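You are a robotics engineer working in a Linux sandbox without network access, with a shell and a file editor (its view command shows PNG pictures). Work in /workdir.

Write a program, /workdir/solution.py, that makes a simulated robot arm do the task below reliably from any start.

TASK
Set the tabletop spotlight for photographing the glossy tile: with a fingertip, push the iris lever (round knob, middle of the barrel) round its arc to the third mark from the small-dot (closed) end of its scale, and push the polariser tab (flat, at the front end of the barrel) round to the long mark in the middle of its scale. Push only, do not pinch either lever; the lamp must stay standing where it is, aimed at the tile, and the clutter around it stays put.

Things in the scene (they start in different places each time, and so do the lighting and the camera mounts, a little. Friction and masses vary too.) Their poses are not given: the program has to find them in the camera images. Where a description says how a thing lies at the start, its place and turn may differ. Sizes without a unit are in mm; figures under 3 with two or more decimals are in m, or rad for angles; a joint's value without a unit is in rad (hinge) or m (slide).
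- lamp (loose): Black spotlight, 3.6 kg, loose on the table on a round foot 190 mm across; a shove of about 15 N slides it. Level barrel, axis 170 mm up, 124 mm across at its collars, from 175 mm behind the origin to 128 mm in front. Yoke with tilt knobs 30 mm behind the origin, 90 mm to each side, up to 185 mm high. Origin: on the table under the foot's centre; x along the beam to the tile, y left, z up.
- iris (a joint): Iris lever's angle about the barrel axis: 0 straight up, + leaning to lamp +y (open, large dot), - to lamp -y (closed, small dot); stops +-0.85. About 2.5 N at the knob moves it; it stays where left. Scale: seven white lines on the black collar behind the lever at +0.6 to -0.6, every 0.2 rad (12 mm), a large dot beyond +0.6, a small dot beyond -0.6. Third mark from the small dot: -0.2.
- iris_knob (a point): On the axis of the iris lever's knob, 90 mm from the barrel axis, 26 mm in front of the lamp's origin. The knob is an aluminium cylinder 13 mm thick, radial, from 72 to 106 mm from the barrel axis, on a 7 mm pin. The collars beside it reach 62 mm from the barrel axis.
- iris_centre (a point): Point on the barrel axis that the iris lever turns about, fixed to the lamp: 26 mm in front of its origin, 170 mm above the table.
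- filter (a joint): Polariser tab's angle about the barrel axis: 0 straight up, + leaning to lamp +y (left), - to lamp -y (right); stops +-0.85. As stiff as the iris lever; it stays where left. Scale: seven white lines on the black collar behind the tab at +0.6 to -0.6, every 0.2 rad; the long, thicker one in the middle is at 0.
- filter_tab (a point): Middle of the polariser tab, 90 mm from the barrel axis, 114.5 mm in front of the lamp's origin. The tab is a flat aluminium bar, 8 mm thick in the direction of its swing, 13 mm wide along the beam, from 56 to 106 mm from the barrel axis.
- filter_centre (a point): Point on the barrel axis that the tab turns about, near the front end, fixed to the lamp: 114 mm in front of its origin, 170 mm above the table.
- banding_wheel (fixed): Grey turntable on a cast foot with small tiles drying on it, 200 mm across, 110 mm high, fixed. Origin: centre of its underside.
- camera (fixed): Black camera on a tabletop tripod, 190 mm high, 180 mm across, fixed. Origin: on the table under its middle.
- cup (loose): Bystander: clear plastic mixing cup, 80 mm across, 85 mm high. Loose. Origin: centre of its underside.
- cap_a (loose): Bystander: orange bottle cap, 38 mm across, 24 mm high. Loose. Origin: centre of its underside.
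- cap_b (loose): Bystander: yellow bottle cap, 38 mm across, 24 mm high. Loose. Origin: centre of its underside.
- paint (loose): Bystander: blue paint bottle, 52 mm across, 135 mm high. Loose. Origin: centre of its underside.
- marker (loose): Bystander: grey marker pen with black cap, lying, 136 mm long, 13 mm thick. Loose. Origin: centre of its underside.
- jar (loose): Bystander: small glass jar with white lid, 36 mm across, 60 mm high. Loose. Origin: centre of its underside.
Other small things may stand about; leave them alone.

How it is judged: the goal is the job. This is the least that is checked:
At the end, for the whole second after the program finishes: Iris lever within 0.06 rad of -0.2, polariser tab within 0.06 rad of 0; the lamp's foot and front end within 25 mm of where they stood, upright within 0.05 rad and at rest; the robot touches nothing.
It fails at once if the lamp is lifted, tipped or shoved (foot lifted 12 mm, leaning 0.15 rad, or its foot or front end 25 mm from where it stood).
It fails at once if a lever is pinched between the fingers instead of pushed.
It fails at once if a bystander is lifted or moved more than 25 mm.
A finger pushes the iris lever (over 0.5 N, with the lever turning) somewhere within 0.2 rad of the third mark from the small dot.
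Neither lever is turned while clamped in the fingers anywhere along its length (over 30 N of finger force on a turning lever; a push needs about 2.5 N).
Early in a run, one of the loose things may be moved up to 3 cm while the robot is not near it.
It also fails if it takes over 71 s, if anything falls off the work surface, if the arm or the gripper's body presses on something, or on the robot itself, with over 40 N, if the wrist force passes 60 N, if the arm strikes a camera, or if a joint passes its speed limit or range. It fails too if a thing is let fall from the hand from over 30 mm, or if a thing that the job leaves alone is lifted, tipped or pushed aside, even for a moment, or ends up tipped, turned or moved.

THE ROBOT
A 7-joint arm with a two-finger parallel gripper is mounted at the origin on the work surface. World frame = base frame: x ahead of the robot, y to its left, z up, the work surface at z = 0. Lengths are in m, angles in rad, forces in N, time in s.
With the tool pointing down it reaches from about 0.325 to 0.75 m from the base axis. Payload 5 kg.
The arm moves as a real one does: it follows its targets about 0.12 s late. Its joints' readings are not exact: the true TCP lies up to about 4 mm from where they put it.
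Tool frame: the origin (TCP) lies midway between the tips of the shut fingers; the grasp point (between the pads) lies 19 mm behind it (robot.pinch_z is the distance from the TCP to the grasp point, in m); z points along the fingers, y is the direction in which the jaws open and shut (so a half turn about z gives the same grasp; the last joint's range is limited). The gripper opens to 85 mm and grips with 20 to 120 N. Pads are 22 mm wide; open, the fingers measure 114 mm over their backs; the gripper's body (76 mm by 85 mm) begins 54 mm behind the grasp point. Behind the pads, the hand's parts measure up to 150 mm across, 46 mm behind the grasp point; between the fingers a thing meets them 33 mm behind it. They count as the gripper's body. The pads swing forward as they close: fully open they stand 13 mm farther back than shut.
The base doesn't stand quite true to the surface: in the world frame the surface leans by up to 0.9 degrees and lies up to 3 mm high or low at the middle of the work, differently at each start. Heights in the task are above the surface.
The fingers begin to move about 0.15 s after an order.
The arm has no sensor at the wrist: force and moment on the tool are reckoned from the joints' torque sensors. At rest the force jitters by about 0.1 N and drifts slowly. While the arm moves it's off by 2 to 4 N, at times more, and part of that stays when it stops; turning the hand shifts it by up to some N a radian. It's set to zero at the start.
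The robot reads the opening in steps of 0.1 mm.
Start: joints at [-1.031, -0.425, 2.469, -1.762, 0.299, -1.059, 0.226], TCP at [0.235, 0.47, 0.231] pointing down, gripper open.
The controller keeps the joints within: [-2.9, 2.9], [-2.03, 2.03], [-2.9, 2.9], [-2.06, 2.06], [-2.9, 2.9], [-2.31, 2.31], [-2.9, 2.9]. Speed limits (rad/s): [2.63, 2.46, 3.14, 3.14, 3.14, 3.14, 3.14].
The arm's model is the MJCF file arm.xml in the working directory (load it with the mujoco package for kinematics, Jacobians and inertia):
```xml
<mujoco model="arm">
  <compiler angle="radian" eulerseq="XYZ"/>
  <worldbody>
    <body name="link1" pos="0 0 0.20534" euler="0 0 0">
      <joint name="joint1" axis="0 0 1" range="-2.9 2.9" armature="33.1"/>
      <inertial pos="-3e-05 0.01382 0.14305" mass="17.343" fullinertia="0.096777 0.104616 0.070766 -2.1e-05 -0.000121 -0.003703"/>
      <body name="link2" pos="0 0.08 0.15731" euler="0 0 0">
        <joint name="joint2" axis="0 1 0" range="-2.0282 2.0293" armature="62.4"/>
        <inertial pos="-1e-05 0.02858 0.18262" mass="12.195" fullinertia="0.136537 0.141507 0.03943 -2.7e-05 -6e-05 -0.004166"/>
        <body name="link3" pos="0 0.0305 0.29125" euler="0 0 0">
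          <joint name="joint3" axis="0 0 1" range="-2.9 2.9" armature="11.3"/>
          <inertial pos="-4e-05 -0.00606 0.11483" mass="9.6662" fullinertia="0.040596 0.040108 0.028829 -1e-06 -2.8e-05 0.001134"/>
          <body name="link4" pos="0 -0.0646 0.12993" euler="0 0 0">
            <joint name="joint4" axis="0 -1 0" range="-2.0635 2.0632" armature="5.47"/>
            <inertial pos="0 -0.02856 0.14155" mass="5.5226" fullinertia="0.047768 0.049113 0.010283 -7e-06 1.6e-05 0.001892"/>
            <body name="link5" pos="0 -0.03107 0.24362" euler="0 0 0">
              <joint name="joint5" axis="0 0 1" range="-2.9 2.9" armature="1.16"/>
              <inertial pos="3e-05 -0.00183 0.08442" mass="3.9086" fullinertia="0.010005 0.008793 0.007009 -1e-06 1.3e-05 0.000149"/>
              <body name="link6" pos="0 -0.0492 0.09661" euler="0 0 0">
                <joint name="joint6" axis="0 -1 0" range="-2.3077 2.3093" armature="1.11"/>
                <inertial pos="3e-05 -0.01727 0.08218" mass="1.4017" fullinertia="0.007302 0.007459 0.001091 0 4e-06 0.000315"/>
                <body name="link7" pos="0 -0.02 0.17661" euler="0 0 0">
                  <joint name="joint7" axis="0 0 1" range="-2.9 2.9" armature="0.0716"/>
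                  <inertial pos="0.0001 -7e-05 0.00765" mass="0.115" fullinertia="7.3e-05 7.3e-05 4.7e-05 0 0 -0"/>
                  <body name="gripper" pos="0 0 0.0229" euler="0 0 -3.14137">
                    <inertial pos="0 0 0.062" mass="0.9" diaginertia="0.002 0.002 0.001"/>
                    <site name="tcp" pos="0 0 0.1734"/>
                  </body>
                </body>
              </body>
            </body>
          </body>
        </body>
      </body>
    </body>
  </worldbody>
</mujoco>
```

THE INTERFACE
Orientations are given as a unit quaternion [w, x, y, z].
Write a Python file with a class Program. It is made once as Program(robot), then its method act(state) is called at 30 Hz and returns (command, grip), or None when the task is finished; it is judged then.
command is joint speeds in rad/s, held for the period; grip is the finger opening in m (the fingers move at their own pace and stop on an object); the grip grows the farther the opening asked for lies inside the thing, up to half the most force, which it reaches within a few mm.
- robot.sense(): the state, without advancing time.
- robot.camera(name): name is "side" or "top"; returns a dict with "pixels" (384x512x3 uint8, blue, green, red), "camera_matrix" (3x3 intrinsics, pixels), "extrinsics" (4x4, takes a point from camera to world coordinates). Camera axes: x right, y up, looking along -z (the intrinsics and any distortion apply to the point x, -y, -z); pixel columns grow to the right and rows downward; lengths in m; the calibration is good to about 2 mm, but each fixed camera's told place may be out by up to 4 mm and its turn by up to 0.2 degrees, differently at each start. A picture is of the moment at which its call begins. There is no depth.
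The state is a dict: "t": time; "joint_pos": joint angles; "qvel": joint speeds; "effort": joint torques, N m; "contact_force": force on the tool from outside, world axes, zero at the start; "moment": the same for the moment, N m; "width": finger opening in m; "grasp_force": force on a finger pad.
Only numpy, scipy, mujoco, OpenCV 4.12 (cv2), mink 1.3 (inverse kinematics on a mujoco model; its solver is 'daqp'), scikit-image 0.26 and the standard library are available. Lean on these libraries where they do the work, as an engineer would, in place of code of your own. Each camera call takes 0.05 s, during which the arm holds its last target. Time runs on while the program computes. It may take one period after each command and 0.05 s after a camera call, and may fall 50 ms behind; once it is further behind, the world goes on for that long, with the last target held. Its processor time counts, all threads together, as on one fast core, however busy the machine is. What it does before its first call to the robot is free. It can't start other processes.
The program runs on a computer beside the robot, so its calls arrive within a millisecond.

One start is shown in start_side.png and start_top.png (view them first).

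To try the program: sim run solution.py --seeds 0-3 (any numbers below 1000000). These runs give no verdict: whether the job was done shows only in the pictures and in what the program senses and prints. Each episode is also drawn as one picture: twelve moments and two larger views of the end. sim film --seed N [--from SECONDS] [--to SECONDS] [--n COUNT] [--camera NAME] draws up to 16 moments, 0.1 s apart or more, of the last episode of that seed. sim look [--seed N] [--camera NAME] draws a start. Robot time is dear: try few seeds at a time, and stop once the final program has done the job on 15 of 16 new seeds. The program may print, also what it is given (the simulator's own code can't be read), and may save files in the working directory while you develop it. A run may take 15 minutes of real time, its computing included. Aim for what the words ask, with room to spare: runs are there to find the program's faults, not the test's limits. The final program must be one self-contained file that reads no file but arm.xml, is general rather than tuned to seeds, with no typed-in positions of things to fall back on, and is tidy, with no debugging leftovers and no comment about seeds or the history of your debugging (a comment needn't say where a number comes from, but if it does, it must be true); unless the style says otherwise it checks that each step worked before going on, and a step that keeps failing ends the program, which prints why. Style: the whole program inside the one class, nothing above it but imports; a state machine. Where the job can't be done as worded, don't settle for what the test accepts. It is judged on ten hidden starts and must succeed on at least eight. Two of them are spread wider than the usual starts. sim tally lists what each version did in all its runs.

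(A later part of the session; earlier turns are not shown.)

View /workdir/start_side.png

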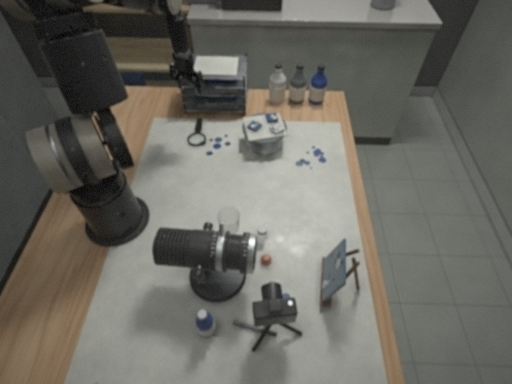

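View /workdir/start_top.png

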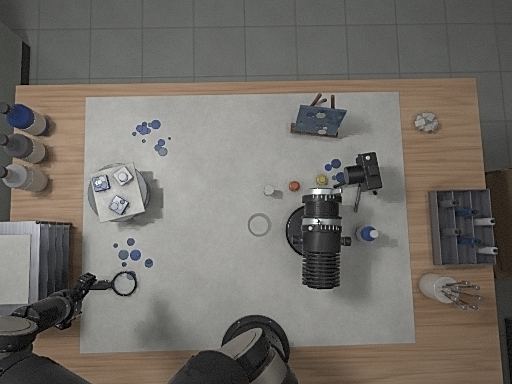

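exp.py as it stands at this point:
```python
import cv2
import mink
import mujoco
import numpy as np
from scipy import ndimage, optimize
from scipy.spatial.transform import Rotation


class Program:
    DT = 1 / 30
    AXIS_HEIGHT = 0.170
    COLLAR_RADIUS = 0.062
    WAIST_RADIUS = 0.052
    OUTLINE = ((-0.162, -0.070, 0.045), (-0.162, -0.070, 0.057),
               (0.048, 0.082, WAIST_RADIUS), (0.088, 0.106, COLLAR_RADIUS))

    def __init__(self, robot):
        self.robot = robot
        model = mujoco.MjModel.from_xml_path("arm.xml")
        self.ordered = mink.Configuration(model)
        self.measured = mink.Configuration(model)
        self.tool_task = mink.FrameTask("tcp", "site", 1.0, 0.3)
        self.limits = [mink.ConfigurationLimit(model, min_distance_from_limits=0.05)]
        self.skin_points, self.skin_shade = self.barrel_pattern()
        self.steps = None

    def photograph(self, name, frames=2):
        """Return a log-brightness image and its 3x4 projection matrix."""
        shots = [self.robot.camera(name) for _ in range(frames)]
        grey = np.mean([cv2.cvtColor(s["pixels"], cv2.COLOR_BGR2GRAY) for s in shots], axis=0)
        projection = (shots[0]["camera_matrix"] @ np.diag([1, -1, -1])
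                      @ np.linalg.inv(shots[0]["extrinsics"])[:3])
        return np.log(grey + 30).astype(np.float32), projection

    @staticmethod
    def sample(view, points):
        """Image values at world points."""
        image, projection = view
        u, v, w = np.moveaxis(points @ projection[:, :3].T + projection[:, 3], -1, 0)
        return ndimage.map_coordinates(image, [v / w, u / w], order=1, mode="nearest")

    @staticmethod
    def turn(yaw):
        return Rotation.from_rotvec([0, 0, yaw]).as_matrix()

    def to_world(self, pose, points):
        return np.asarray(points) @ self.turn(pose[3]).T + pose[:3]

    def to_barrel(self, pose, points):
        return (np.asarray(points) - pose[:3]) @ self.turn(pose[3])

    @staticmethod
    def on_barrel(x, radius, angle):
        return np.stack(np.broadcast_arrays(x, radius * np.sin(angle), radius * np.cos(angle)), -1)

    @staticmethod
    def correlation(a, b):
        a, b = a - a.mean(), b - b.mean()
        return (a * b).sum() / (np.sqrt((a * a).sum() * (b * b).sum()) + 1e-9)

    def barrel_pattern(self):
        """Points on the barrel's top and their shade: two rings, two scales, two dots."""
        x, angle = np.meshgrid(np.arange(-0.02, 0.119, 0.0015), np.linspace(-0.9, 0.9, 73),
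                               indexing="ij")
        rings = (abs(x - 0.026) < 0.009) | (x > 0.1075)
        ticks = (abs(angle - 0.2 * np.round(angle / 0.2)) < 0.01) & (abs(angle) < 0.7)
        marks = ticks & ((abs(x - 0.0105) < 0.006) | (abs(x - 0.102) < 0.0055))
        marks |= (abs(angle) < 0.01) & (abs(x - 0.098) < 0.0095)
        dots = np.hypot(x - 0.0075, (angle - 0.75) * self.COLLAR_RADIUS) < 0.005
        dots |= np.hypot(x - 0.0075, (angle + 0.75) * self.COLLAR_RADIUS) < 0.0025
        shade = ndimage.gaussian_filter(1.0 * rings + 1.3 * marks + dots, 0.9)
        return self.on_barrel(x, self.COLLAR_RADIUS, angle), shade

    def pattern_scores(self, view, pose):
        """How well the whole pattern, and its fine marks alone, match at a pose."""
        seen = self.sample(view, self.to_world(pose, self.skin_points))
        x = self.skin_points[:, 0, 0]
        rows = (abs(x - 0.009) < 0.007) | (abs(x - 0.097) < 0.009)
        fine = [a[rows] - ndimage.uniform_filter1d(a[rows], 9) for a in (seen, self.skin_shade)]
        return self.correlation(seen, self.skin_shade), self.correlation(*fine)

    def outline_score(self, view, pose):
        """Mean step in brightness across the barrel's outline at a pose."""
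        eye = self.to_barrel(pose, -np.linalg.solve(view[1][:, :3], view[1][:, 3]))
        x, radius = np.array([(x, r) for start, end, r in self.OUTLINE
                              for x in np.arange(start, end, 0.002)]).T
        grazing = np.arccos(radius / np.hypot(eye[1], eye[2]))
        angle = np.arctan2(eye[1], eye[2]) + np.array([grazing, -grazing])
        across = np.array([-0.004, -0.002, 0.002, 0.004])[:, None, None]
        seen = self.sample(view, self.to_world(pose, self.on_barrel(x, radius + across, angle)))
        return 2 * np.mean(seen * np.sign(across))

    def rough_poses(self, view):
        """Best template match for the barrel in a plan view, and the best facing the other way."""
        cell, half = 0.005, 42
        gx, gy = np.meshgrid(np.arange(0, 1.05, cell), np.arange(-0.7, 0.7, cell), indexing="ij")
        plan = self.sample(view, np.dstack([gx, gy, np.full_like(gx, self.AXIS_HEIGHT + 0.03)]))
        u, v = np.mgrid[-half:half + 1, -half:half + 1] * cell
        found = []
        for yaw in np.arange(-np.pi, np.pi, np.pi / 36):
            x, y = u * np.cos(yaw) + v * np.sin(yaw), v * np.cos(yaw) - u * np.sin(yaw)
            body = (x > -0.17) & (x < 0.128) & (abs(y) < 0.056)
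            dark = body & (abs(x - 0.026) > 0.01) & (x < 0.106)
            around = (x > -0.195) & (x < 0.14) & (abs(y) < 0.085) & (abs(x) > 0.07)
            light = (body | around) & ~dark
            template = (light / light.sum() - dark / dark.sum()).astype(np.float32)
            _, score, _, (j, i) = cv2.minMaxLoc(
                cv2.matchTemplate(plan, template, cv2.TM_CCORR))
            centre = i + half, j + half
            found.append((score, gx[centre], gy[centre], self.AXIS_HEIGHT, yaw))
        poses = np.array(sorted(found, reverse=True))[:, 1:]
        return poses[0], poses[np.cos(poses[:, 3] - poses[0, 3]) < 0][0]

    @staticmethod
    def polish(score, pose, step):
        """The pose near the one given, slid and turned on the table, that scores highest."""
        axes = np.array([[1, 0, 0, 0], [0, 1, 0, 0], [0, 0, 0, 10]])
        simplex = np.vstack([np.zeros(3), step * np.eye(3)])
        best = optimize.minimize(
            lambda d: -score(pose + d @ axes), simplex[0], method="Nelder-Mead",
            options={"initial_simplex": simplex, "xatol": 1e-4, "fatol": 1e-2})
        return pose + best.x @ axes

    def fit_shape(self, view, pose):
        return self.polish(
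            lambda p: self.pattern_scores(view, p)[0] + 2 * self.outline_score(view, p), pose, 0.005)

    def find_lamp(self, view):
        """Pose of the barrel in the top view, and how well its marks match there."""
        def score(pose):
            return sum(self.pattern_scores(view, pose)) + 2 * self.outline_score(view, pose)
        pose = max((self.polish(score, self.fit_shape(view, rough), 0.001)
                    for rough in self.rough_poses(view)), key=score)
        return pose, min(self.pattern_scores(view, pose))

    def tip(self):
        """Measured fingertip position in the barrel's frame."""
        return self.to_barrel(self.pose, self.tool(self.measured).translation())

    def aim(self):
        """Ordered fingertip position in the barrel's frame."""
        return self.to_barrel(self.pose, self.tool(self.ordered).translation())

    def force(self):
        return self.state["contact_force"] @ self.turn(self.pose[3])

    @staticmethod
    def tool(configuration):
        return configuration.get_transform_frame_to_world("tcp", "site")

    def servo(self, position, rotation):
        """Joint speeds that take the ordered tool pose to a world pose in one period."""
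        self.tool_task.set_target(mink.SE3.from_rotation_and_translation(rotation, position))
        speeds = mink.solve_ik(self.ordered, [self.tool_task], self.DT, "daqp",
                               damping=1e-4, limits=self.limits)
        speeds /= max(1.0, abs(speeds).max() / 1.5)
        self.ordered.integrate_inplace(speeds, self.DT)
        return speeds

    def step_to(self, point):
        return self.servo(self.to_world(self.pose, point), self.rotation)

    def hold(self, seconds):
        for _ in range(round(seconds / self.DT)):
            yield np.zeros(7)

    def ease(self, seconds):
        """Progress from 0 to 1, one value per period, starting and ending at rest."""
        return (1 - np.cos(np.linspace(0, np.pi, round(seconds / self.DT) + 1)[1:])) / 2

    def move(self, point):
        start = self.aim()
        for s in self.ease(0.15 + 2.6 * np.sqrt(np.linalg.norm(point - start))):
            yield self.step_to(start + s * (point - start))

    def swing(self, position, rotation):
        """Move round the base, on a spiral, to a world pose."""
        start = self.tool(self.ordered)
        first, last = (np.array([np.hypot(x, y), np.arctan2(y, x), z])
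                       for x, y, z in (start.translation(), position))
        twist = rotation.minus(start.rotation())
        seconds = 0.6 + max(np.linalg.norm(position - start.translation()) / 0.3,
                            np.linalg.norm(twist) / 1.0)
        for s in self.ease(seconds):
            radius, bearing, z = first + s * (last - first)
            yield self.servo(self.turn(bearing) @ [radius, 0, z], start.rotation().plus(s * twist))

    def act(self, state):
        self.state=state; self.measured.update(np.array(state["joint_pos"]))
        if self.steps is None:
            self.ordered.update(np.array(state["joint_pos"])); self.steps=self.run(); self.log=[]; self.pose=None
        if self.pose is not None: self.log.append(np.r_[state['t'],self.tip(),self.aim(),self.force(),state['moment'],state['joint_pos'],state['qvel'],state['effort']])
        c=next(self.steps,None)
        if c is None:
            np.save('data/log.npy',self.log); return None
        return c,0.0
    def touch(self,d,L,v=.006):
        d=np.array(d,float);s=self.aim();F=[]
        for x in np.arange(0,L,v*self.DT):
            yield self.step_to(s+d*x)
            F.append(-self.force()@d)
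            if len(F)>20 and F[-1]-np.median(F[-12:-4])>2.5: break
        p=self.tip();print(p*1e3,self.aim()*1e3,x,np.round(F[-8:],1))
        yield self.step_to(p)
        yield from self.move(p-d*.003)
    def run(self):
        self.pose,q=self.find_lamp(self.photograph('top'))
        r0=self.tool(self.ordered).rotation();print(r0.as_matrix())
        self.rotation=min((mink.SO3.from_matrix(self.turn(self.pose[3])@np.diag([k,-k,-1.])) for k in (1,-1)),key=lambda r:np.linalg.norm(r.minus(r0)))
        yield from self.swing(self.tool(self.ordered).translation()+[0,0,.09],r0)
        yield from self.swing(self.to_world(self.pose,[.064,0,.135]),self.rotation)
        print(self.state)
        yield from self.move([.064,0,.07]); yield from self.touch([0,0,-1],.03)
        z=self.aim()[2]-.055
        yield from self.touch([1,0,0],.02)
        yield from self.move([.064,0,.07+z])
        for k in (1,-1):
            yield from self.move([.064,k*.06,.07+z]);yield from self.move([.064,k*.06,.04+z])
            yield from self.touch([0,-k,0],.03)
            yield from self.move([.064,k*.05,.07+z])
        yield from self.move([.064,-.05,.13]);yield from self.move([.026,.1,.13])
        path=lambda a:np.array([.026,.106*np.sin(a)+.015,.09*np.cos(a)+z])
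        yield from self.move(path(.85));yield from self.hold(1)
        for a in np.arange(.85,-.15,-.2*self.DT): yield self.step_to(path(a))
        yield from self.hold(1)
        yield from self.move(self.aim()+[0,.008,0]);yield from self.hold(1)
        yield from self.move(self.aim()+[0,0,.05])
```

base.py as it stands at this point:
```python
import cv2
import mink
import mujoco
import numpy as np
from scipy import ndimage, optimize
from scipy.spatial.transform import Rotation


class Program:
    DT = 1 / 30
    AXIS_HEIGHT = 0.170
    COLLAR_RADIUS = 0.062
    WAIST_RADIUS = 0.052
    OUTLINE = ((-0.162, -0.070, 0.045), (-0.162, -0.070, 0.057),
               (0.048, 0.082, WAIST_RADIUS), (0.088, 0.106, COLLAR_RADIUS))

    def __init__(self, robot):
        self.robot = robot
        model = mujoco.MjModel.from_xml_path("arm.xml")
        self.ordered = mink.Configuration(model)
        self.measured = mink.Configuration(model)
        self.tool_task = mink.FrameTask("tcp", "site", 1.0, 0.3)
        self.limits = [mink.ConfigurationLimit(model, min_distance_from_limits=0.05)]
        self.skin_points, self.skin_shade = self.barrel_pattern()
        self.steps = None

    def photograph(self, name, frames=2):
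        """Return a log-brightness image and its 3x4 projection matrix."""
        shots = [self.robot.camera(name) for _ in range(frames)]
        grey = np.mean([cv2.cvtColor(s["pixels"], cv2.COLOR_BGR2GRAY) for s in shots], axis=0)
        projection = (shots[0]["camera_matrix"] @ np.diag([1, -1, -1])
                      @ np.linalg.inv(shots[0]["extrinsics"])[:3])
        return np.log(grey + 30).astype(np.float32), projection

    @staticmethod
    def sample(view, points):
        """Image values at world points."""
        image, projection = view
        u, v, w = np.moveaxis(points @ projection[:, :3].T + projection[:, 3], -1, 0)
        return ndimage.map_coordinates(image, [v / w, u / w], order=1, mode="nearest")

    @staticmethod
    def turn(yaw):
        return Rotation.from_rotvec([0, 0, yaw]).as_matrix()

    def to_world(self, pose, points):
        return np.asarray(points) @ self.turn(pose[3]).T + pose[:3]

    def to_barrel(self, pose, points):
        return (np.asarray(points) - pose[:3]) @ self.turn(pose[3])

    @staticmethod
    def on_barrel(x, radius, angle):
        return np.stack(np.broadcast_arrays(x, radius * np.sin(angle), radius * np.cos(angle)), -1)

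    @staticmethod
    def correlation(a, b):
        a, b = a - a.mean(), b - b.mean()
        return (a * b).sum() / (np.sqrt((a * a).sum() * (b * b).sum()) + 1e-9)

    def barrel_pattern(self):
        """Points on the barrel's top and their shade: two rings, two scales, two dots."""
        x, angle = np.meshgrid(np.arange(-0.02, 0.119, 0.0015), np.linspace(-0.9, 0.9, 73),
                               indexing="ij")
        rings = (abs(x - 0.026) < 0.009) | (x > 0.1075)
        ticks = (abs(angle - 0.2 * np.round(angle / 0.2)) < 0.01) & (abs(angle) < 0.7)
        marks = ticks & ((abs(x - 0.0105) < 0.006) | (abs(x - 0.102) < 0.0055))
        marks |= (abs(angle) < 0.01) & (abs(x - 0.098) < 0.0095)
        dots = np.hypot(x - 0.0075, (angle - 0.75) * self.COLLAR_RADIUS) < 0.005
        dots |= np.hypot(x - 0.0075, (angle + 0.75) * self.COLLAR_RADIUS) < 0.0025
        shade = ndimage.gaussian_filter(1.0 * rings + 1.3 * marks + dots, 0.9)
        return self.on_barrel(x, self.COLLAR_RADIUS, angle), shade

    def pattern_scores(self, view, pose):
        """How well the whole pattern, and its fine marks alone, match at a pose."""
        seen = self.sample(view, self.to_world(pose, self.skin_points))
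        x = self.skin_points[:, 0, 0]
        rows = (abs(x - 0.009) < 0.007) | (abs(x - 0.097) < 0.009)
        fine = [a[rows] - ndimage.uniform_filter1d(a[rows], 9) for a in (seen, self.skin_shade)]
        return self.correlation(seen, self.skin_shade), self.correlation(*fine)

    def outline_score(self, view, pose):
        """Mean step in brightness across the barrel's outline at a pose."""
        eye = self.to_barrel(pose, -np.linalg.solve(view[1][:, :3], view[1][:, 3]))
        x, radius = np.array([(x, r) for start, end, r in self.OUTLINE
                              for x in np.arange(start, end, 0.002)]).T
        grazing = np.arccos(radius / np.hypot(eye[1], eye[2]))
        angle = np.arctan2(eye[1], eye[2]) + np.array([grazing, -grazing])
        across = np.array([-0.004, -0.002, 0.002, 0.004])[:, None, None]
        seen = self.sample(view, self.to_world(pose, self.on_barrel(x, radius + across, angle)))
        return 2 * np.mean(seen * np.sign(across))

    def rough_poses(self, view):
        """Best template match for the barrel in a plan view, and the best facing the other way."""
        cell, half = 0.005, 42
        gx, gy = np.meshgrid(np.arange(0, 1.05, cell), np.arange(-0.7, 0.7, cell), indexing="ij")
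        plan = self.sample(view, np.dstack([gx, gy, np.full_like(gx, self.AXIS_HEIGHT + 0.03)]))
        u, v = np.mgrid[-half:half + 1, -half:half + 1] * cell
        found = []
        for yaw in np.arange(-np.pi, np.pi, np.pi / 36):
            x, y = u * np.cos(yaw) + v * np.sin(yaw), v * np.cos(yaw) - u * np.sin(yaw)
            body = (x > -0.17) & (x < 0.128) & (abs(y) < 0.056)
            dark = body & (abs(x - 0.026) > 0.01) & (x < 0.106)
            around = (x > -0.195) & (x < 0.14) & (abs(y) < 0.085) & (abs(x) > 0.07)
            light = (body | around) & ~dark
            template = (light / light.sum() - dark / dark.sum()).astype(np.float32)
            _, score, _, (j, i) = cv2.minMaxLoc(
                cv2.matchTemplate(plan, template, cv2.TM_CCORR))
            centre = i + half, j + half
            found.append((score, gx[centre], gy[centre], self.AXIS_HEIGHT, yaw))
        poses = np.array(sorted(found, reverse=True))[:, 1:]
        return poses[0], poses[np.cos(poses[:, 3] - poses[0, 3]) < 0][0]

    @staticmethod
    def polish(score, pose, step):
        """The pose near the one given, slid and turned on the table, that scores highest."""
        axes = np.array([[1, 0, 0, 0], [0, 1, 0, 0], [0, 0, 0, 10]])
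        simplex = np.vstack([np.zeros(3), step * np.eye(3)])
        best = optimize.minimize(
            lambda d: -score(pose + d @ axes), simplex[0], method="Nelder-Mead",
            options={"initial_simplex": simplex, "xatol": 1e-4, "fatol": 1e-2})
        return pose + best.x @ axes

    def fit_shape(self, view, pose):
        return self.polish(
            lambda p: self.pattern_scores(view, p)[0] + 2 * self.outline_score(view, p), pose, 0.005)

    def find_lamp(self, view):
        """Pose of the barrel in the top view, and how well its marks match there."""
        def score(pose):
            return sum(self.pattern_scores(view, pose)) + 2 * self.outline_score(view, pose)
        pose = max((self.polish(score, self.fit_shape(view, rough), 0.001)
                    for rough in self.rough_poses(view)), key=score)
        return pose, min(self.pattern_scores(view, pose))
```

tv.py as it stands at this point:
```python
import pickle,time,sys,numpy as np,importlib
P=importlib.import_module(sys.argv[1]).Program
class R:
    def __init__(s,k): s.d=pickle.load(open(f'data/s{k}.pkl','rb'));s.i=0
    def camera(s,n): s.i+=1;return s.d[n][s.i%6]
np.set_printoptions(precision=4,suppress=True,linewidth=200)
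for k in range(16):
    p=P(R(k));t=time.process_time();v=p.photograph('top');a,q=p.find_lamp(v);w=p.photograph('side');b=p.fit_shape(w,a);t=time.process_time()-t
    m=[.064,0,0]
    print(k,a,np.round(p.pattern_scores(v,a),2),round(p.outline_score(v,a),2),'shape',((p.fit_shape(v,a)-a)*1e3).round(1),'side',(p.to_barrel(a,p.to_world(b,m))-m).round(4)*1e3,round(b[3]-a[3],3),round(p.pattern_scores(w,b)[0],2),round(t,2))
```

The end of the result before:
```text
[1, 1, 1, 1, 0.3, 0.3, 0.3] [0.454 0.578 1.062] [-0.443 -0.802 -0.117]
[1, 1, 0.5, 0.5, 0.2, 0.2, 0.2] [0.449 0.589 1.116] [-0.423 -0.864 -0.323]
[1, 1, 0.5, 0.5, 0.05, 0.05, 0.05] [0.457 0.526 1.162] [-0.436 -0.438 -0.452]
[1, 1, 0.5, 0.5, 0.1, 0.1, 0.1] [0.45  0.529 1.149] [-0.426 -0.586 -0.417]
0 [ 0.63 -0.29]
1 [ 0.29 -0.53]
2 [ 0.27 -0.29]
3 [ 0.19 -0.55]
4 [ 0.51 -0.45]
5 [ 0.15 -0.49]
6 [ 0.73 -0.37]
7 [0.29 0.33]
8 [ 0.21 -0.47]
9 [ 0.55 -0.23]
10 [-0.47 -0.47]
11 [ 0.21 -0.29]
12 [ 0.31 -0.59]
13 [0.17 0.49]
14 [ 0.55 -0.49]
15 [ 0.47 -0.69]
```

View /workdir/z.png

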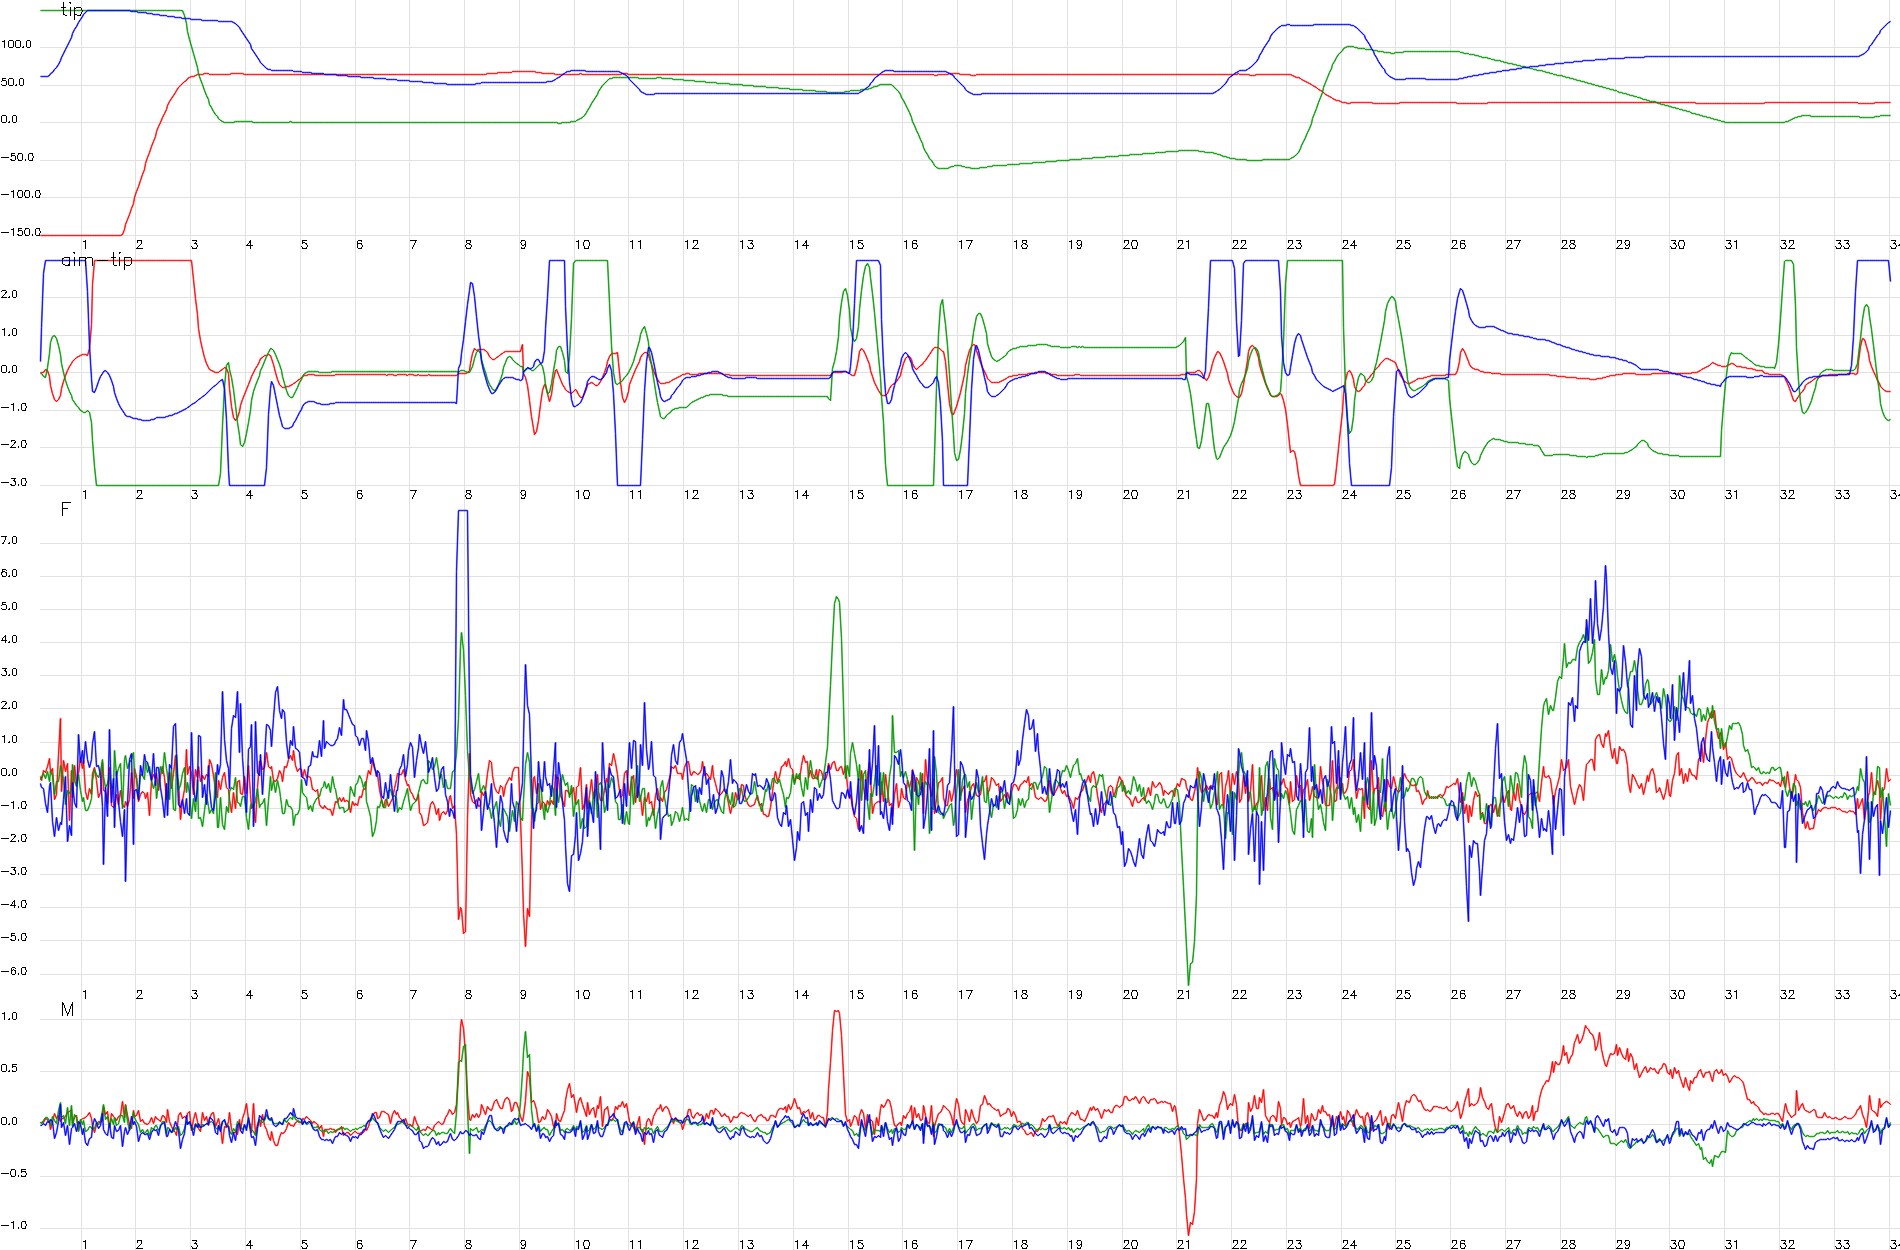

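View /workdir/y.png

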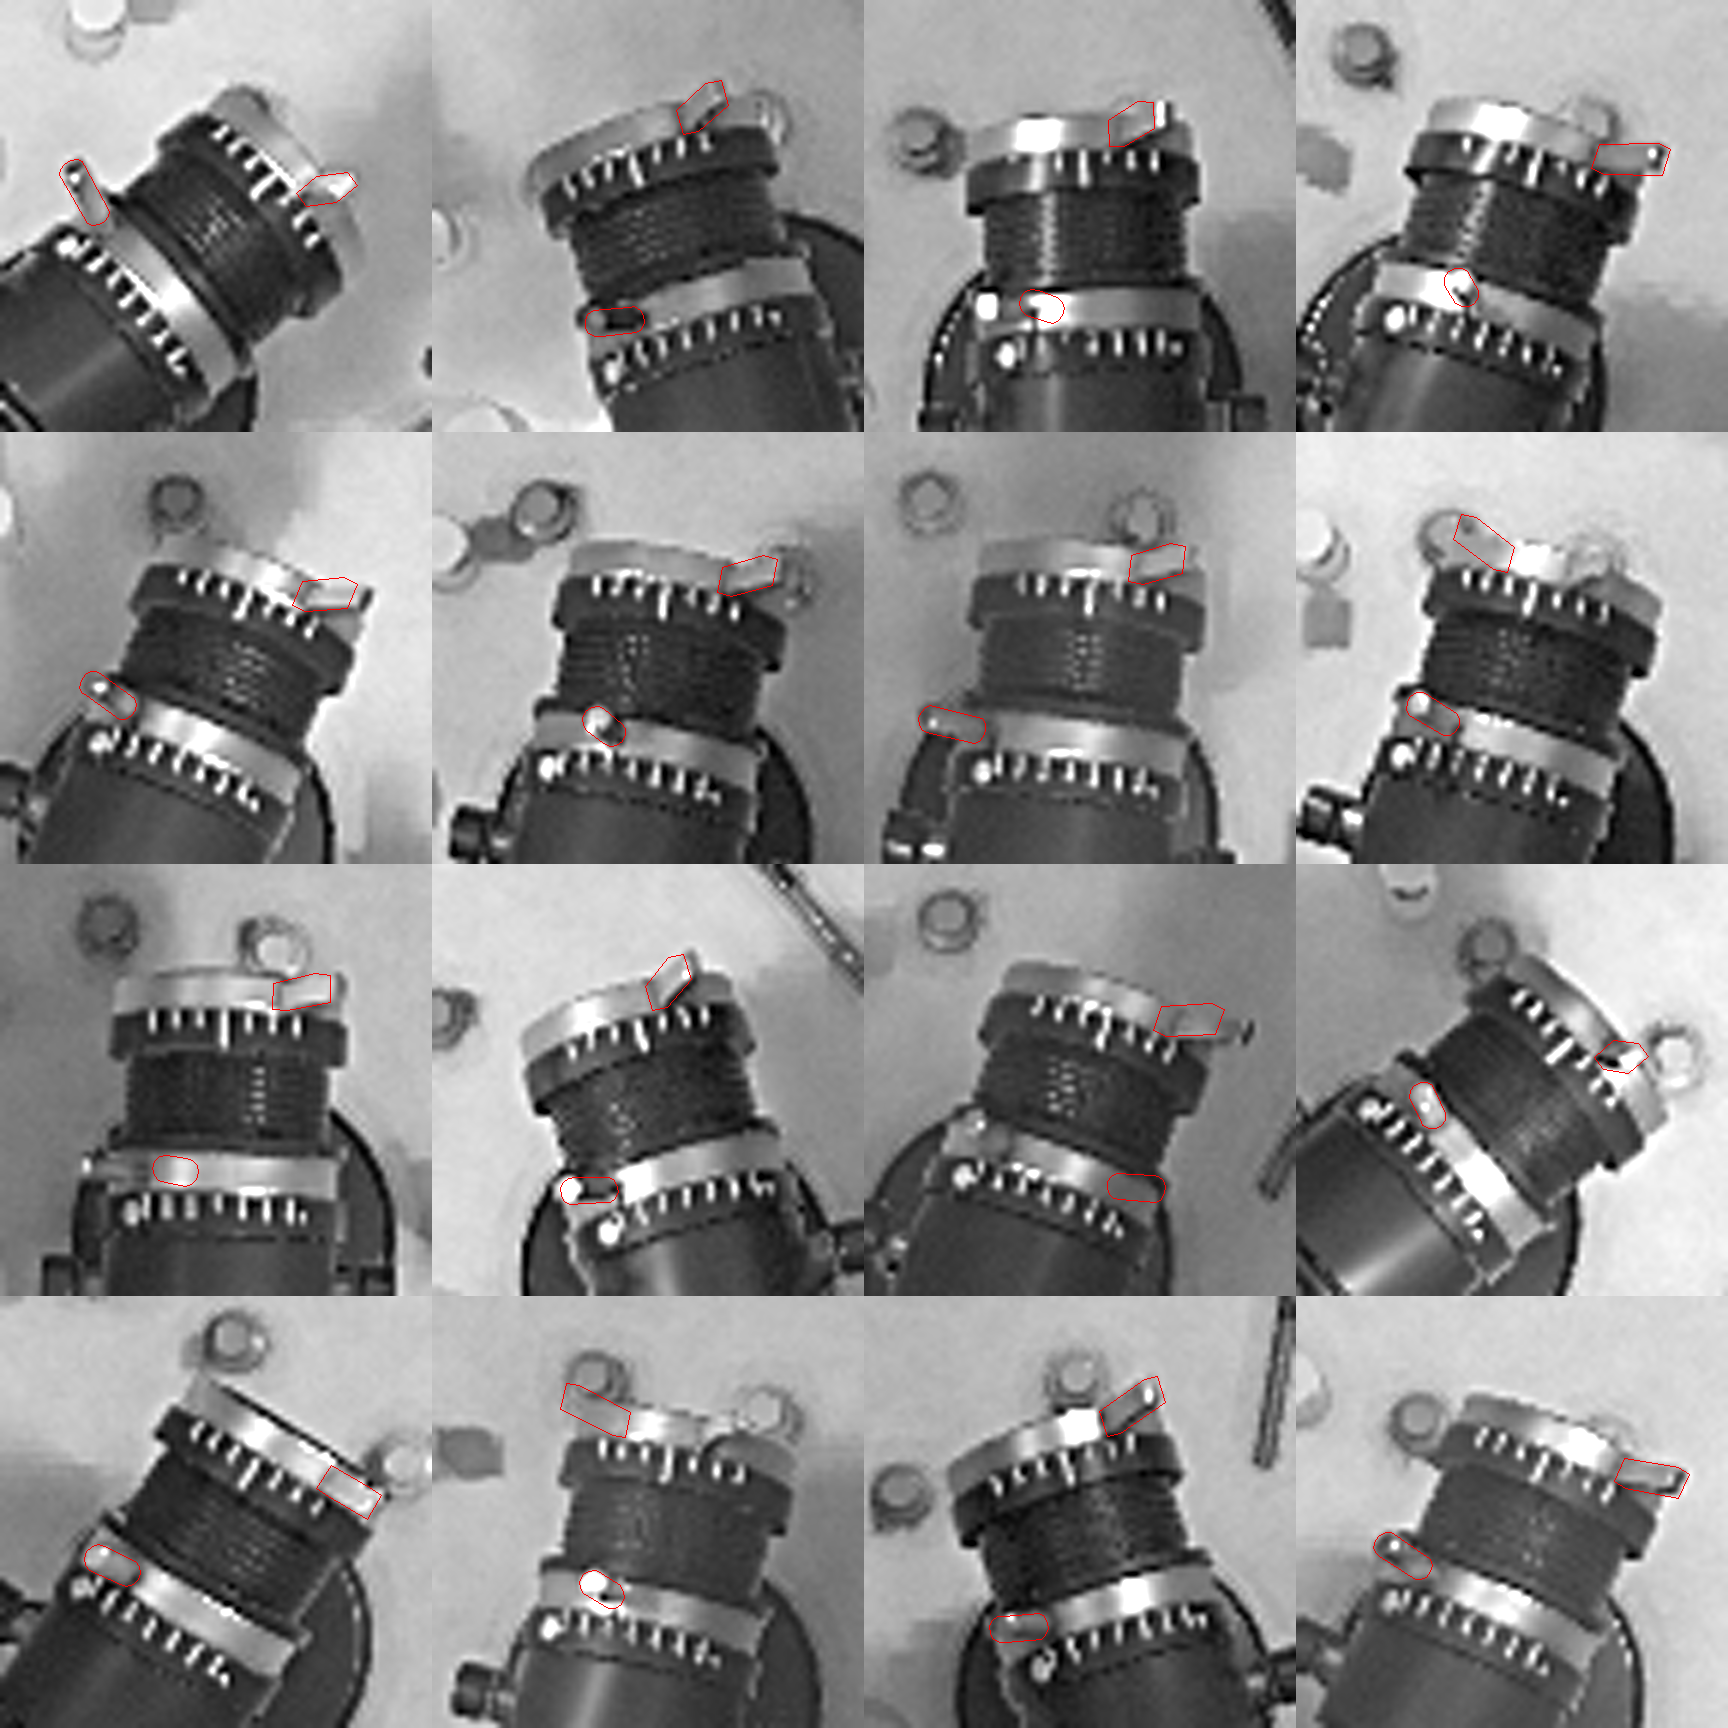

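```bash
cd /workdir; cat > solution.py <<'E'
import cv2
import mink
import mujoco
import numpy as np
from scipy import ndimage, optimize
from scipy.spatial.transform import Rotation


class Program:
    """Sets a spotlight's iris lever and polariser tab by pushing them with the shut fingers.

    States: look -> approach -> feel -> push (once for each lever) -> finish.
    The top camera finds the lamp, three light touches on the barrel take out the errors of
    camera and arm, and a fingertip then sweeps each lever's arc from a stop to the mark.
    A failed check leads to recover, which starts again from look or gives up.

    A state is a generator that yields joint speeds and returns the next state.
    The barrel's frame is the lamp's, raised to the barrel axis; a pose is (x, y, z, yaw).
    """

    DT = 1 / 30
    MAX_FAILURES = 3
    DEADLINE = 68.0

    # The lamp
    AXIS_HEIGHT = 0.170
    COLLAR_RADIUS = 0.062
    WAIST_RADIUS = 0.052  # the narrow length of barrel between the levers
    WAIST_MIDDLE = 0.064
    WAIST_FRONT = 0.086
    # Edges of the barrel's silhouette: from x, to x, radius
    OUTLINE = ((-0.162, -0.070, 0.045), (-0.162, -0.070, 0.057),
               (0.048, 0.082, WAIST_RADIUS), (0.088, 0.106, COLLAR_RADIUS))
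    LEVER_LENGTH = 0.106
    LEVER_STOP = 0.85
    LEVERS = (
        {"name": "iris lever", "x": 0.026, "root": 0.072, "half_thickness": 0.0065, "goal": -0.2},
        {"name": "polariser tab", "x": 0.1145, "root": 0.06, "half_thickness": 0.004, "goal": 0.0})
    LEVER_HALF_WIDTH = 0.0065

    # The robot
    TIP_HALF_WIDTH = 0.011
    TIP_HALF_THICKNESS = 0.0065
    FLANGE_TO_TIP = 0.1734
    WRIST_TO_TIP = 0.373
    SHOULDER_HEIGHT = 0.363
    WRIST_REACH = 0.73  # from the shoulder, with the elbow still well bent
    JOINT_SPEED = 1.5

    # The moves; heights are above the barrel axis
    HOVER_HEIGHT = 0.130
    TOUCH_HEIGHT = 0.039
    TOUCH_SPEED = 0.006
    OVERLAP = 0.013  # of fingertip and lever
    SWEEP_SPEED = 0.28  # rad/s
    TOUCH_FORCE = 2.3
    SURE_DRAG = 1.3  # resistance that can only be a lever's
    LEAST_DRAG = 0.8  # enough once the arc has been swept from both ends
    JAM_FORCE = 9.0

    def __init__(self, robot):
        self.robot = robot
        model = mujoco.MjModel.from_xml_path("arm.xml")
        self.ordered = mink.Configuration(model)
        self.measured = mink.Configuration(model)
        self.tool_task = mink.FrameTask("tcp", "site", position_cost=1.0, orientation_cost=0.3)
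        self.limits = [mink.ConfigurationLimit(model, min_distance_from_limits=0.05)]
        self.skin_points, self.skin_shade = self.barrel_pattern()

        self.ordered.update(np.array(robot.sense()["joint_pos"]))
        self.home = self.tool(self.ordered)
        self.pose = None
        self.upright = None
        self.top_view = None
        self.side_view = None
        self.forces = []
        self.unset = list(self.LEVERS)
        self.failures = 0
        self.running = self.look()

    def act(self, state):
        if state["t"] > self.DEADLINE:
            print("Giving up: out of time.")
            return None
        self.measured.update(np.array(state["joint_pos"]))
        self.forces.append(self.tip_force(state))
        while True:
            try:
                return next(self.running), 0.0
            except StopIteration as ended:
                if ended.value is None:
                    return None
                self.running = ended.value()
            except RuntimeError as fault:
                self.running = self.recover(fault)

    # ---- States ----

    def look(self):
        """Find the lamp while the arm is out of the cameras' way."""
        yield from self.hold(0.2)
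        self.side_view = self.photograph("side")
        self.top_view = self.photograph("top")
        self.pose, match = self.find_lamp(self.top_view)
        self.upright = min(
            (mink.SO3.from_matrix(self.turn(self.pose[3]) @ np.diag([k, -k, -1])) for k in (1, -1)),
            key=lambda rotation: np.linalg.norm(rotation.minus(self.home.rotation())))
        if match < 0.4:
            raise RuntimeError("the lamp was not found in the top view")
        return self.approach

    def approach(self):
        """Bring the fingertips over the barrel's waist."""
        yield from self.rise()
        yield from self.swing(*self.tool_pose([self.WAIST_MIDDLE, 0, self.HOVER_HEIGHT]))
        yield from self.check_lamp_in_place()
        return self.feel

    def feel(self):
        """Touch both shoulders of the waist and the collar ahead of it, and correct the pose."""
        x, z = self.WAIST_MIDDLE, self.TOUCH_HEIGHT
        beside, above = 0.058, 0.078
        yield from self.move([x, -beside, above], [x, -beside, z])
        right = yield from self.touch([0, 1, 0], 0.042)
        collar = yield from self.touch([1, 0, 0], 0.026)
        x = collar[0] - 0.006
        yield from self.move([x, right[1] - 0.01, above], [x, beside, above], [x, beside, z])
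        left = yield from self.touch([0, -1, 0], 0.042)
        yield from self.rise()

        half_chord = (left[1] - right[1]) / 2 - self.TIP_HALF_THICKNESS
        chord_height = np.sqrt(max(self.WAIST_RADIUS ** 2 - half_chord ** 2, 0))
        offset = np.array([collar[0] + self.TIP_HALF_WIDTH - self.WAIST_FRONT,
                           (left[1] + right[1]) / 2,
                           (left[2] + right[2]) / 2 - chord_height])
        if np.any(abs(offset) > [0.015, 0.015, 0.011]):
            raise RuntimeError(f"touch and camera disagree by {np.round(offset * 1000)} mm")
        self.pose[:3] = self.to_world(self.pose, offset)
        return self.push

    def push(self):
        """Sweep the next lever to its mark: from the side it is seen on, else from the other."""
        lever = self.unset[0]
        side = 1 if self.find_lever(self.top_view, lever) > lever["goal"] else -1
        drag = yield from self.sweep(lever, side)
        if drag < self.SURE_DRAG:
            drag = max(drag, (yield from self.sweep(lever, -side)))
        if drag < self.LEAST_DRAG:
            raise RuntimeError(f"the {lever['name']} was not felt at its mark")
        yield from self.check_lamp_in_place()
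        print(f"Pushed the {lever['name']} to its mark against {drag:.1f} N.")
        self.unset.pop(0)
        return self.push if self.unset else self.finish

    def finish(self):
        """Come to rest clear of the lamp."""
        yield from self.hold(0.3)
        print("Both levers are set and the lamp has not moved.")

    def recover(self, fault):
        """Lift clear, then go back for another look or give up."""
        self.failures += 1
        yield from self.rise()
        if self.failures >= self.MAX_FAILURES:
            print(f"Giving up: {fault}.")
            return None
        print(f"Starting again: {fault}.")
        lookout = np.r_[self.home.translation()[:2], self.AXIS_HEIGHT + self.HOVER_HEIGHT]
        yield from self.swing(lookout, self.home.rotation())
        return self.look

    # ---- Contact ----

    def tip_force(self, state):
        """Sideways force on the fingertips, mostly from the moment, which is the less noisy."""
        along = self.tool(self.measured).rotation().as_matrix()[:, 2]
        from_moment = np.cross(state["moment"], along) / self.FLANGE_TO_TIP
        return 0.7 * from_moment + 0.3 * np.asarray(state["contact_force"])

    def resistance(self, direction, periods):
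        """The latest forces opposing a direction of the barrel's frame, oldest first."""
        return -np.array(self.forces[-periods:]) @ self.turn(self.pose[3]) @ direction

    def back_off(self, direction, distance):
        """Unload the fingertips at once, then draw them back against a direction."""
        here = self.tip(self.measured)
        yield self.step_to(here - 0.0005 * direction)
        yield from self.move(here - distance * direction)

    def touch(self, direction, reach):
        """Creep in a direction until the fingertips meet something; return where they did."""
        direction = np.array(direction, float)
        start = self.tip(self.ordered)
        for travel in np.arange(0, reach, self.TOUCH_SPEED * self.DT):
            yield self.step_to(start + travel * direction)
            felt = self.resistance(direction, 24)
            if felt[-1] - np.median(felt[:-4]) > self.TOUCH_FORCE:
                contact = self.tip(self.measured) - 0.0006 * direction  # less the fingers' give
                yield from self.back_off(direction, 0.005)
                return contact
        raise RuntimeError("the barrel was not felt where it was seen")

    def pushing_point(self, lever, side, angle):
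        """Where the fingertips stand when they touch a lever at an angle from one side."""
        lean, half = side * angle, lever["half_thickness"]
        y = self.LEVER_LENGTH * np.sin(lean) + half * np.cos(lean)
        z = self.LEVER_LENGTH * np.cos(lean) - half * np.sin(lean)
        # A lever that leans away is met by the finger's lower edge, short of its own end.
        y += self.TIP_HALF_THICKNESS + self.OVERLAP * max(0, -np.tan(lean))
        return np.array([lever["x"], side * y, z - self.OVERLAP])

    def sweep(self, lever, side):
        """Follow a lever's arc from one stop to the mark; return the resistance at the end."""
        direction = np.array([0.0, -side, 0.0])
        stop = side * self.LEVER_STOP
        entry = self.pushing_point(lever, side, stop) - 0.007 * direction
        yield from self.move([*entry[:2], self.HOVER_HEIGHT], entry)
        free = self.resistance(direction, 20).mean()
        span = lever["goal"] - stop
        last_stretch = []
        for s in self.ease(abs(span) / self.SWEEP_SPEED):
            point = self.pushing_point(lever, side, stop + s * span)
            yield self.step_to(point - 0.007 * (1 - s) * direction)
            felt = self.resistance(direction, 2).mean()
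            if felt - free > self.JAM_FORCE:
                yield from self.back_off(direction, 0.01)
                raise RuntimeError(f"the push on the {lever['name']} jammed")
            if abs(span) * (1 - s) < 0.06:
                last_stretch.append(felt)
        yield from self.hold(0.3)
        shortfall = np.linalg.norm(self.tip(self.measured) - point)
        yield from self.back_off(direction, 0.01)
        yield from self.rise()
        if shortfall > 0.002:
            raise RuntimeError(f"the finger stopped off the {lever['name']}'s mark")
        return np.mean(last_stretch) - self.resistance(direction, 22).mean()

    # ---- Motion ----

    @staticmethod
    def tool(configuration):
        return configuration.get_transform_frame_to_world("tcp", "site")

    def tip(self, configuration):
        """Fingertip position in the barrel's frame."""
        return self.to_barrel(self.pose, self.tool(configuration).translation())

    def tool_pose(self, point):
        """World pose for a point of the barrel's frame: fingers down, jaws across the barrel.

        Near the end of the arm's reach the hand leans back along the barrel.
        """
        position = self.to_world(self.pose, point)
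        wrist = position + [0, 0, self.WRIST_TO_TIP - self.SHOULDER_HEIGHT]
        distance = np.linalg.norm(wrist)
        beam, left, _ = self.turn(self.pose[3]).T
        reach_per_radian = self.WRIST_TO_TIP * max(wrist @ beam / distance, 0.3)
        pitch = np.clip((distance - self.WRIST_REACH) / reach_per_radian, 0, 0.45)
        return position, mink.SO3.exp(-pitch * left) @ self.upright

    def servo(self, position, rotation):
        """Joint speeds that take the ordered tool pose to a world pose in one period."""
        self.tool_task.set_target(mink.SE3.from_rotation_and_translation(rotation, position))
        speeds = mink.solve_ik(self.ordered, [self.tool_task], self.DT, "daqp",
                               damping=1e-4, limits=self.limits)
        speeds /= max(1.0, abs(speeds).max() / self.JOINT_SPEED)
        self.ordered.integrate_inplace(speeds, self.DT)
        return speeds

    def step_to(self, point):
        return self.servo(*self.tool_pose(point))

    def hold(self, seconds):
        for _ in range(round(seconds / self.DT)):
            yield np.zeros(7)

    def ease(self, seconds):
        """Progress from 0 to 1, one value per period, starting and ending at rest."""
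        return (1 - np.cos(np.linspace(0, np.pi, round(seconds / self.DT) + 1)[1:])) / 2

    def move(self, *points):
        """Move in straight lines through points of the barrel's frame."""
        for point in points:
            start = self.tip(self.ordered)
            for s in self.ease(0.2 + 2.8 * np.sqrt(np.linalg.norm(point - start))):
                yield self.step_to(start + s * (point - start))

    def rise(self):
        """Lift the hand straight up, as it is turned, to clear the levers."""
        start = self.tool(self.ordered)
        climb = self.pose[2] + self.HOVER_HEIGHT - start.translation()[2]
        for s in self.ease(0.2 + 2.8 * np.sqrt(abs(climb))):
            yield self.servo(start.translation() + [0, 0, s * climb], start.rotation())

    def swing(self, position, rotation):
        """Move round the base, on a spiral, to a world pose."""
        start = self.tool(self.ordered)
        first, last = (np.array([np.hypot(x, y), np.arctan2(y, x), z])
                       for x, y, z in (start.translation(), position))
        twist = rotation.minus(start.rotation())
        distance = np.linalg.norm(position - start.translation())
        for s in self.ease(0.6 + max(distance / 0.25, np.linalg.norm(twist))):
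            radius, bearing, z = first + s * (last - first)
            yield self.servo(self.turn(bearing) @ [radius, 0, z], start.rotation().plus(s * twist))

    # ---- Geometry ----

    @staticmethod
    def turn(yaw):
        return Rotation.from_rotvec([0, 0, yaw]).as_matrix()

    def to_world(self, pose, points):
        return np.asarray(points) @ self.turn(pose[3]).T + pose[:3]

    def to_barrel(self, pose, points):
        return (np.asarray(points) - pose[:3]) @ self.turn(pose[3])

    @staticmethod
    def on_barrel(x, radius, angle):
        """Points of the barrel's frame from cylindrical coordinates, angle 0 straight up."""
        return np.stack(np.broadcast_arrays(x, radius * np.sin(angle), radius * np.cos(angle)), -1)

    # ---- Vision ----

    def photograph(self, name):
        """A view: the log brightness of two averaged frames, and the 3x4 projection matrix."""
        shots = [self.robot.camera(name) for _ in range(2)]
        grey = np.mean([cv2.cvtColor(s["pixels"], cv2.COLOR_BGR2GRAY) for s in shots], axis=0)
        projection = (shots[0]["camera_matrix"] @ np.diag([1, -1, -1])
                      @ np.linalg.inv(shots[0]["extrinsics"])[:3])
        return np.log(grey + 30).astype(np.float32), projection

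    @staticmethod
    def project(view, points):
        """Pixel (row, column) of world points."""
        u, v, w = np.moveaxis(points @ view[1][:, :3].T + view[1][:, 3], -1, 0)
        return np.array([v / w, u / w])

    def sample(self, view, points):
        """Image values at world points."""
        return ndimage.map_coordinates(view[0], self.project(view, points), order=1, mode="nearest")

    @staticmethod
    def correlation(a, b):
        a, b = a - a.mean(), b - b.mean()
        return (a * b).sum() / (np.sqrt((a * a).sum() * (b * b).sum()) + 1e-9)

E
python3 - <<'E'
b=open('/workdir/base.py').read()
mid=b[b.index('    def barrel_pattern'):b.index('    def fit_shape')]
open('/workdir/solution.py','a').write(mid+'''    def find_lamp(self, view):
        """Pose of the barrel in the top view, and how well its pattern matches there."""
        def shape(pose):
            return self.pattern_scores(view, pose)[0] + 2 * self.outline_score(view, pose)

        def detail(pose):
            return sum(self.pattern_scores(view, pose)) + 2 * self.outline_score(view, pose)

        # The marks repeat, so they are matched only after the shape has settled which is which.
        pose = max((self.polish(detail, self.polish(shape, rough, 0.005), 0.001)
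                    for rough in self.rough_poses(view)), key=detail)
        return pose, min(self.pattern_scores(view, pose))

    def find_lever(self, view, lever):
        """Rough angle of a lever: where its silhouette runs best along the image's edges."""
        slopes = np.gradient(view[0])
        corners = np.array([(lever["x"] + i * self.LEVER_HALF_WIDTH, j * lever["half_thickness"], z)
                            for i in (-1, 1) for j in (-1, 1)
                            for z in (lever["root"], self.LEVER_LENGTH)])

        def score(angle):
            turned = Rotation.from_rotvec([-angle, 0, 0]).apply(corners)
            pixels = self.project(view, self.to_world(self.pose, turned)).T
            hull = cv2.convexHull(pixels.astype(np.float32))[:, 0]
            sides = np.roll(hull, -1, axis=0) - hull
            rim = hull + sides * np.linspace(0.05, 0.95, 10)[:, None, None]
            down, right = (ndimage.map_coordinates(s, rim.T, order=1) for s in slopes)
            across = abs(down * sides[:, 1:] - right * sides[:, :1])
            along = abs(down * sides[:, :1] + right * sides[:, 1:])
            agreement = (across - along) / (np.hypot(down, right) + 0.025)
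            return agreement.sum() / np.sqrt(cv2.arcLength(hull, True))

        return max(np.arange(-self.LEVER_STOP, self.LEVER_STOP, 0.025), key=score)

    def lamp_shift(self, before, after):
        """How far the barrel has slid between two views from the same camera."""
        cell, margin = 0.0015, 26
        x, y = np.mgrid[-0.23:0.18:cell, -0.115:0.115:cell]
        points = self.to_world(self.pose, np.dstack([x, y, np.zeros_like(x)]))
        old, new = (self.sample(view, points) for view in (before, after))
        old, new = (a - cv2.GaussianBlur(a, (0, 0), 6) for a in (old, new))
        match = cv2.matchTemplate(new, old[margin:-margin, margin:-margin], cv2.TM_CCOEFF_NORMED)
        return cell * np.linalg.norm(np.subtract(cv2.minMaxLoc(match)[3], margin))

    def check_lamp_in_place(self):
        """Check in the side view, which the arm does not block, that the lamp has stayed put."""
        yield from self.hold(0.15)
        shift = self.lamp_shift(self.side_view, self.photograph("side"))
        if shift > 0.0035:
            raise RuntimeError(f"the lamp has moved by {shift * 1000:.0f} mm")
''')
s=open('/workdir/solution.py').read()
s=s.replace('''        self.top_view = None
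        self.side_view = None
''','''        self.side_view = None
        self.seen_angles = {}
''').replace('''        self.top_view = self.photograph("top")
        self.pose, match = self.find_lamp(self.top_view)
''','''        top_view = self.photograph("top")
        self.pose, match = self.find_lamp(top_view)
        if match < 0.4:
            raise RuntimeError("the lamp was not found in the top view")
        self.seen_angles = {lever["name"]: self.find_lever(top_view, lever) for lever in self.unset}
''').replace('''        if match < 0.4:
            raise RuntimeError("the lamp was not found in the top view")
        return''','        return').replace('self.find_lever(self.top_view, lever) >','self.seen_angles[lever["name"]] >')
open('/workdir/solution.py','w').write(s)
E
cat > kin.py <<'E'
# offline: perfect arm, fake contacts; checks reach, joint range and time
import numpy as np,pickle
from solution import Program
np.set_printoptions(precision=2,suppress=True,linewidth=200)
q0=np.array([-1.031,-0.425,2.469,-1.762,0.299,-1.059,0.226])
class R:
    def __init__(s,k=0): s.d=pickle.load(open(f'data/s{k}.pkl','rb'));s.i=0
    def camera(s,n): s.i+=1;return s.d[n][s.i%6]
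    def sense(s): return dict(joint_pos=q0)
for k in range(16):
    p=Program(R(k));list(p.look());print(k,np.array(list(p.seen_angles.values())),end='; ')
print()
class K(Program):
    err=0;tilt=0
    def find_lamp(s,v): return s.P.copy(),1
    def find_lever(s,v,l): return .5 if l['goal'] else -.5
    def lamp_shift(s,*a): return 0
    def touch(s,d,r):
        p=s.tip(s.ordered);d=np.array(d,float)
        if d[0]:p[0]=.075
        else:p[1]=-d[1]*.041
        yield from s.move(p);yield from s.back_off(d,.005);return p
    def sweep(s,l,k):
        yield from super().sweep(l,k);return 2
    def servo(s,p,r):
        v=super().servo(p,r);T=s.tool(s.ordered);s.err=max(s.err,np.linalg.norm(T.translation()-p));s.tilt=max(s.tilt,np.arccos(min(1,-T.rotation().as_matrix()[2,2])));return v
import io,contextlib
for x,y,a in [(.5,0,0),(.613,-.072,-.87),(.63,0,0),(.66,0,.8),(.6,-.25,-.4),(.6,.25,-.5),(.35,0,0),(.35,0,.9),(.33,.2,-.6),(.38,-.28,-1.3),(.38,-.28,.4),(.45,.3,1.3)]:
    p=K(R());p.P=np.array([x,y,.17,a]);q=q0.copy();Q=[];V=[]
    with contextlib.redirect_stdout(io.StringIO()):
      while (c:=p.act(dict(t=len(Q)/30,joint_pos=q,moment=np.zeros(3),contact_force=np.zeros(3)))) is not None: q=q+c[0]/30;Q.append(q);V.append(c[0])
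    print((x,y,a),p.failures,len(Q)//30,'err',round(p.err*1e3,1),'tilt',round(p.tilt,2),'v',abs(np.array(V)).max().round(2),np.min(Q,0),np.max(Q,0))
E
python3 kin.py
```

```text
0 [ 0.65 -0.3 ]; 
Traceback (most recent call last):
  File "/workdir/kin.py", line 11, in <module>
    p=Program(R(k));list(p.look());print(k,np.array(list(p.seen_angles.values())),end='; ')
                    ~~~~^^^^^^^^^^
  File "/workdir/solution.py", line 106, in look
    raise RuntimeError("the lamp was not found in the top view")
RuntimeError: the lamp was not found in the top view
```

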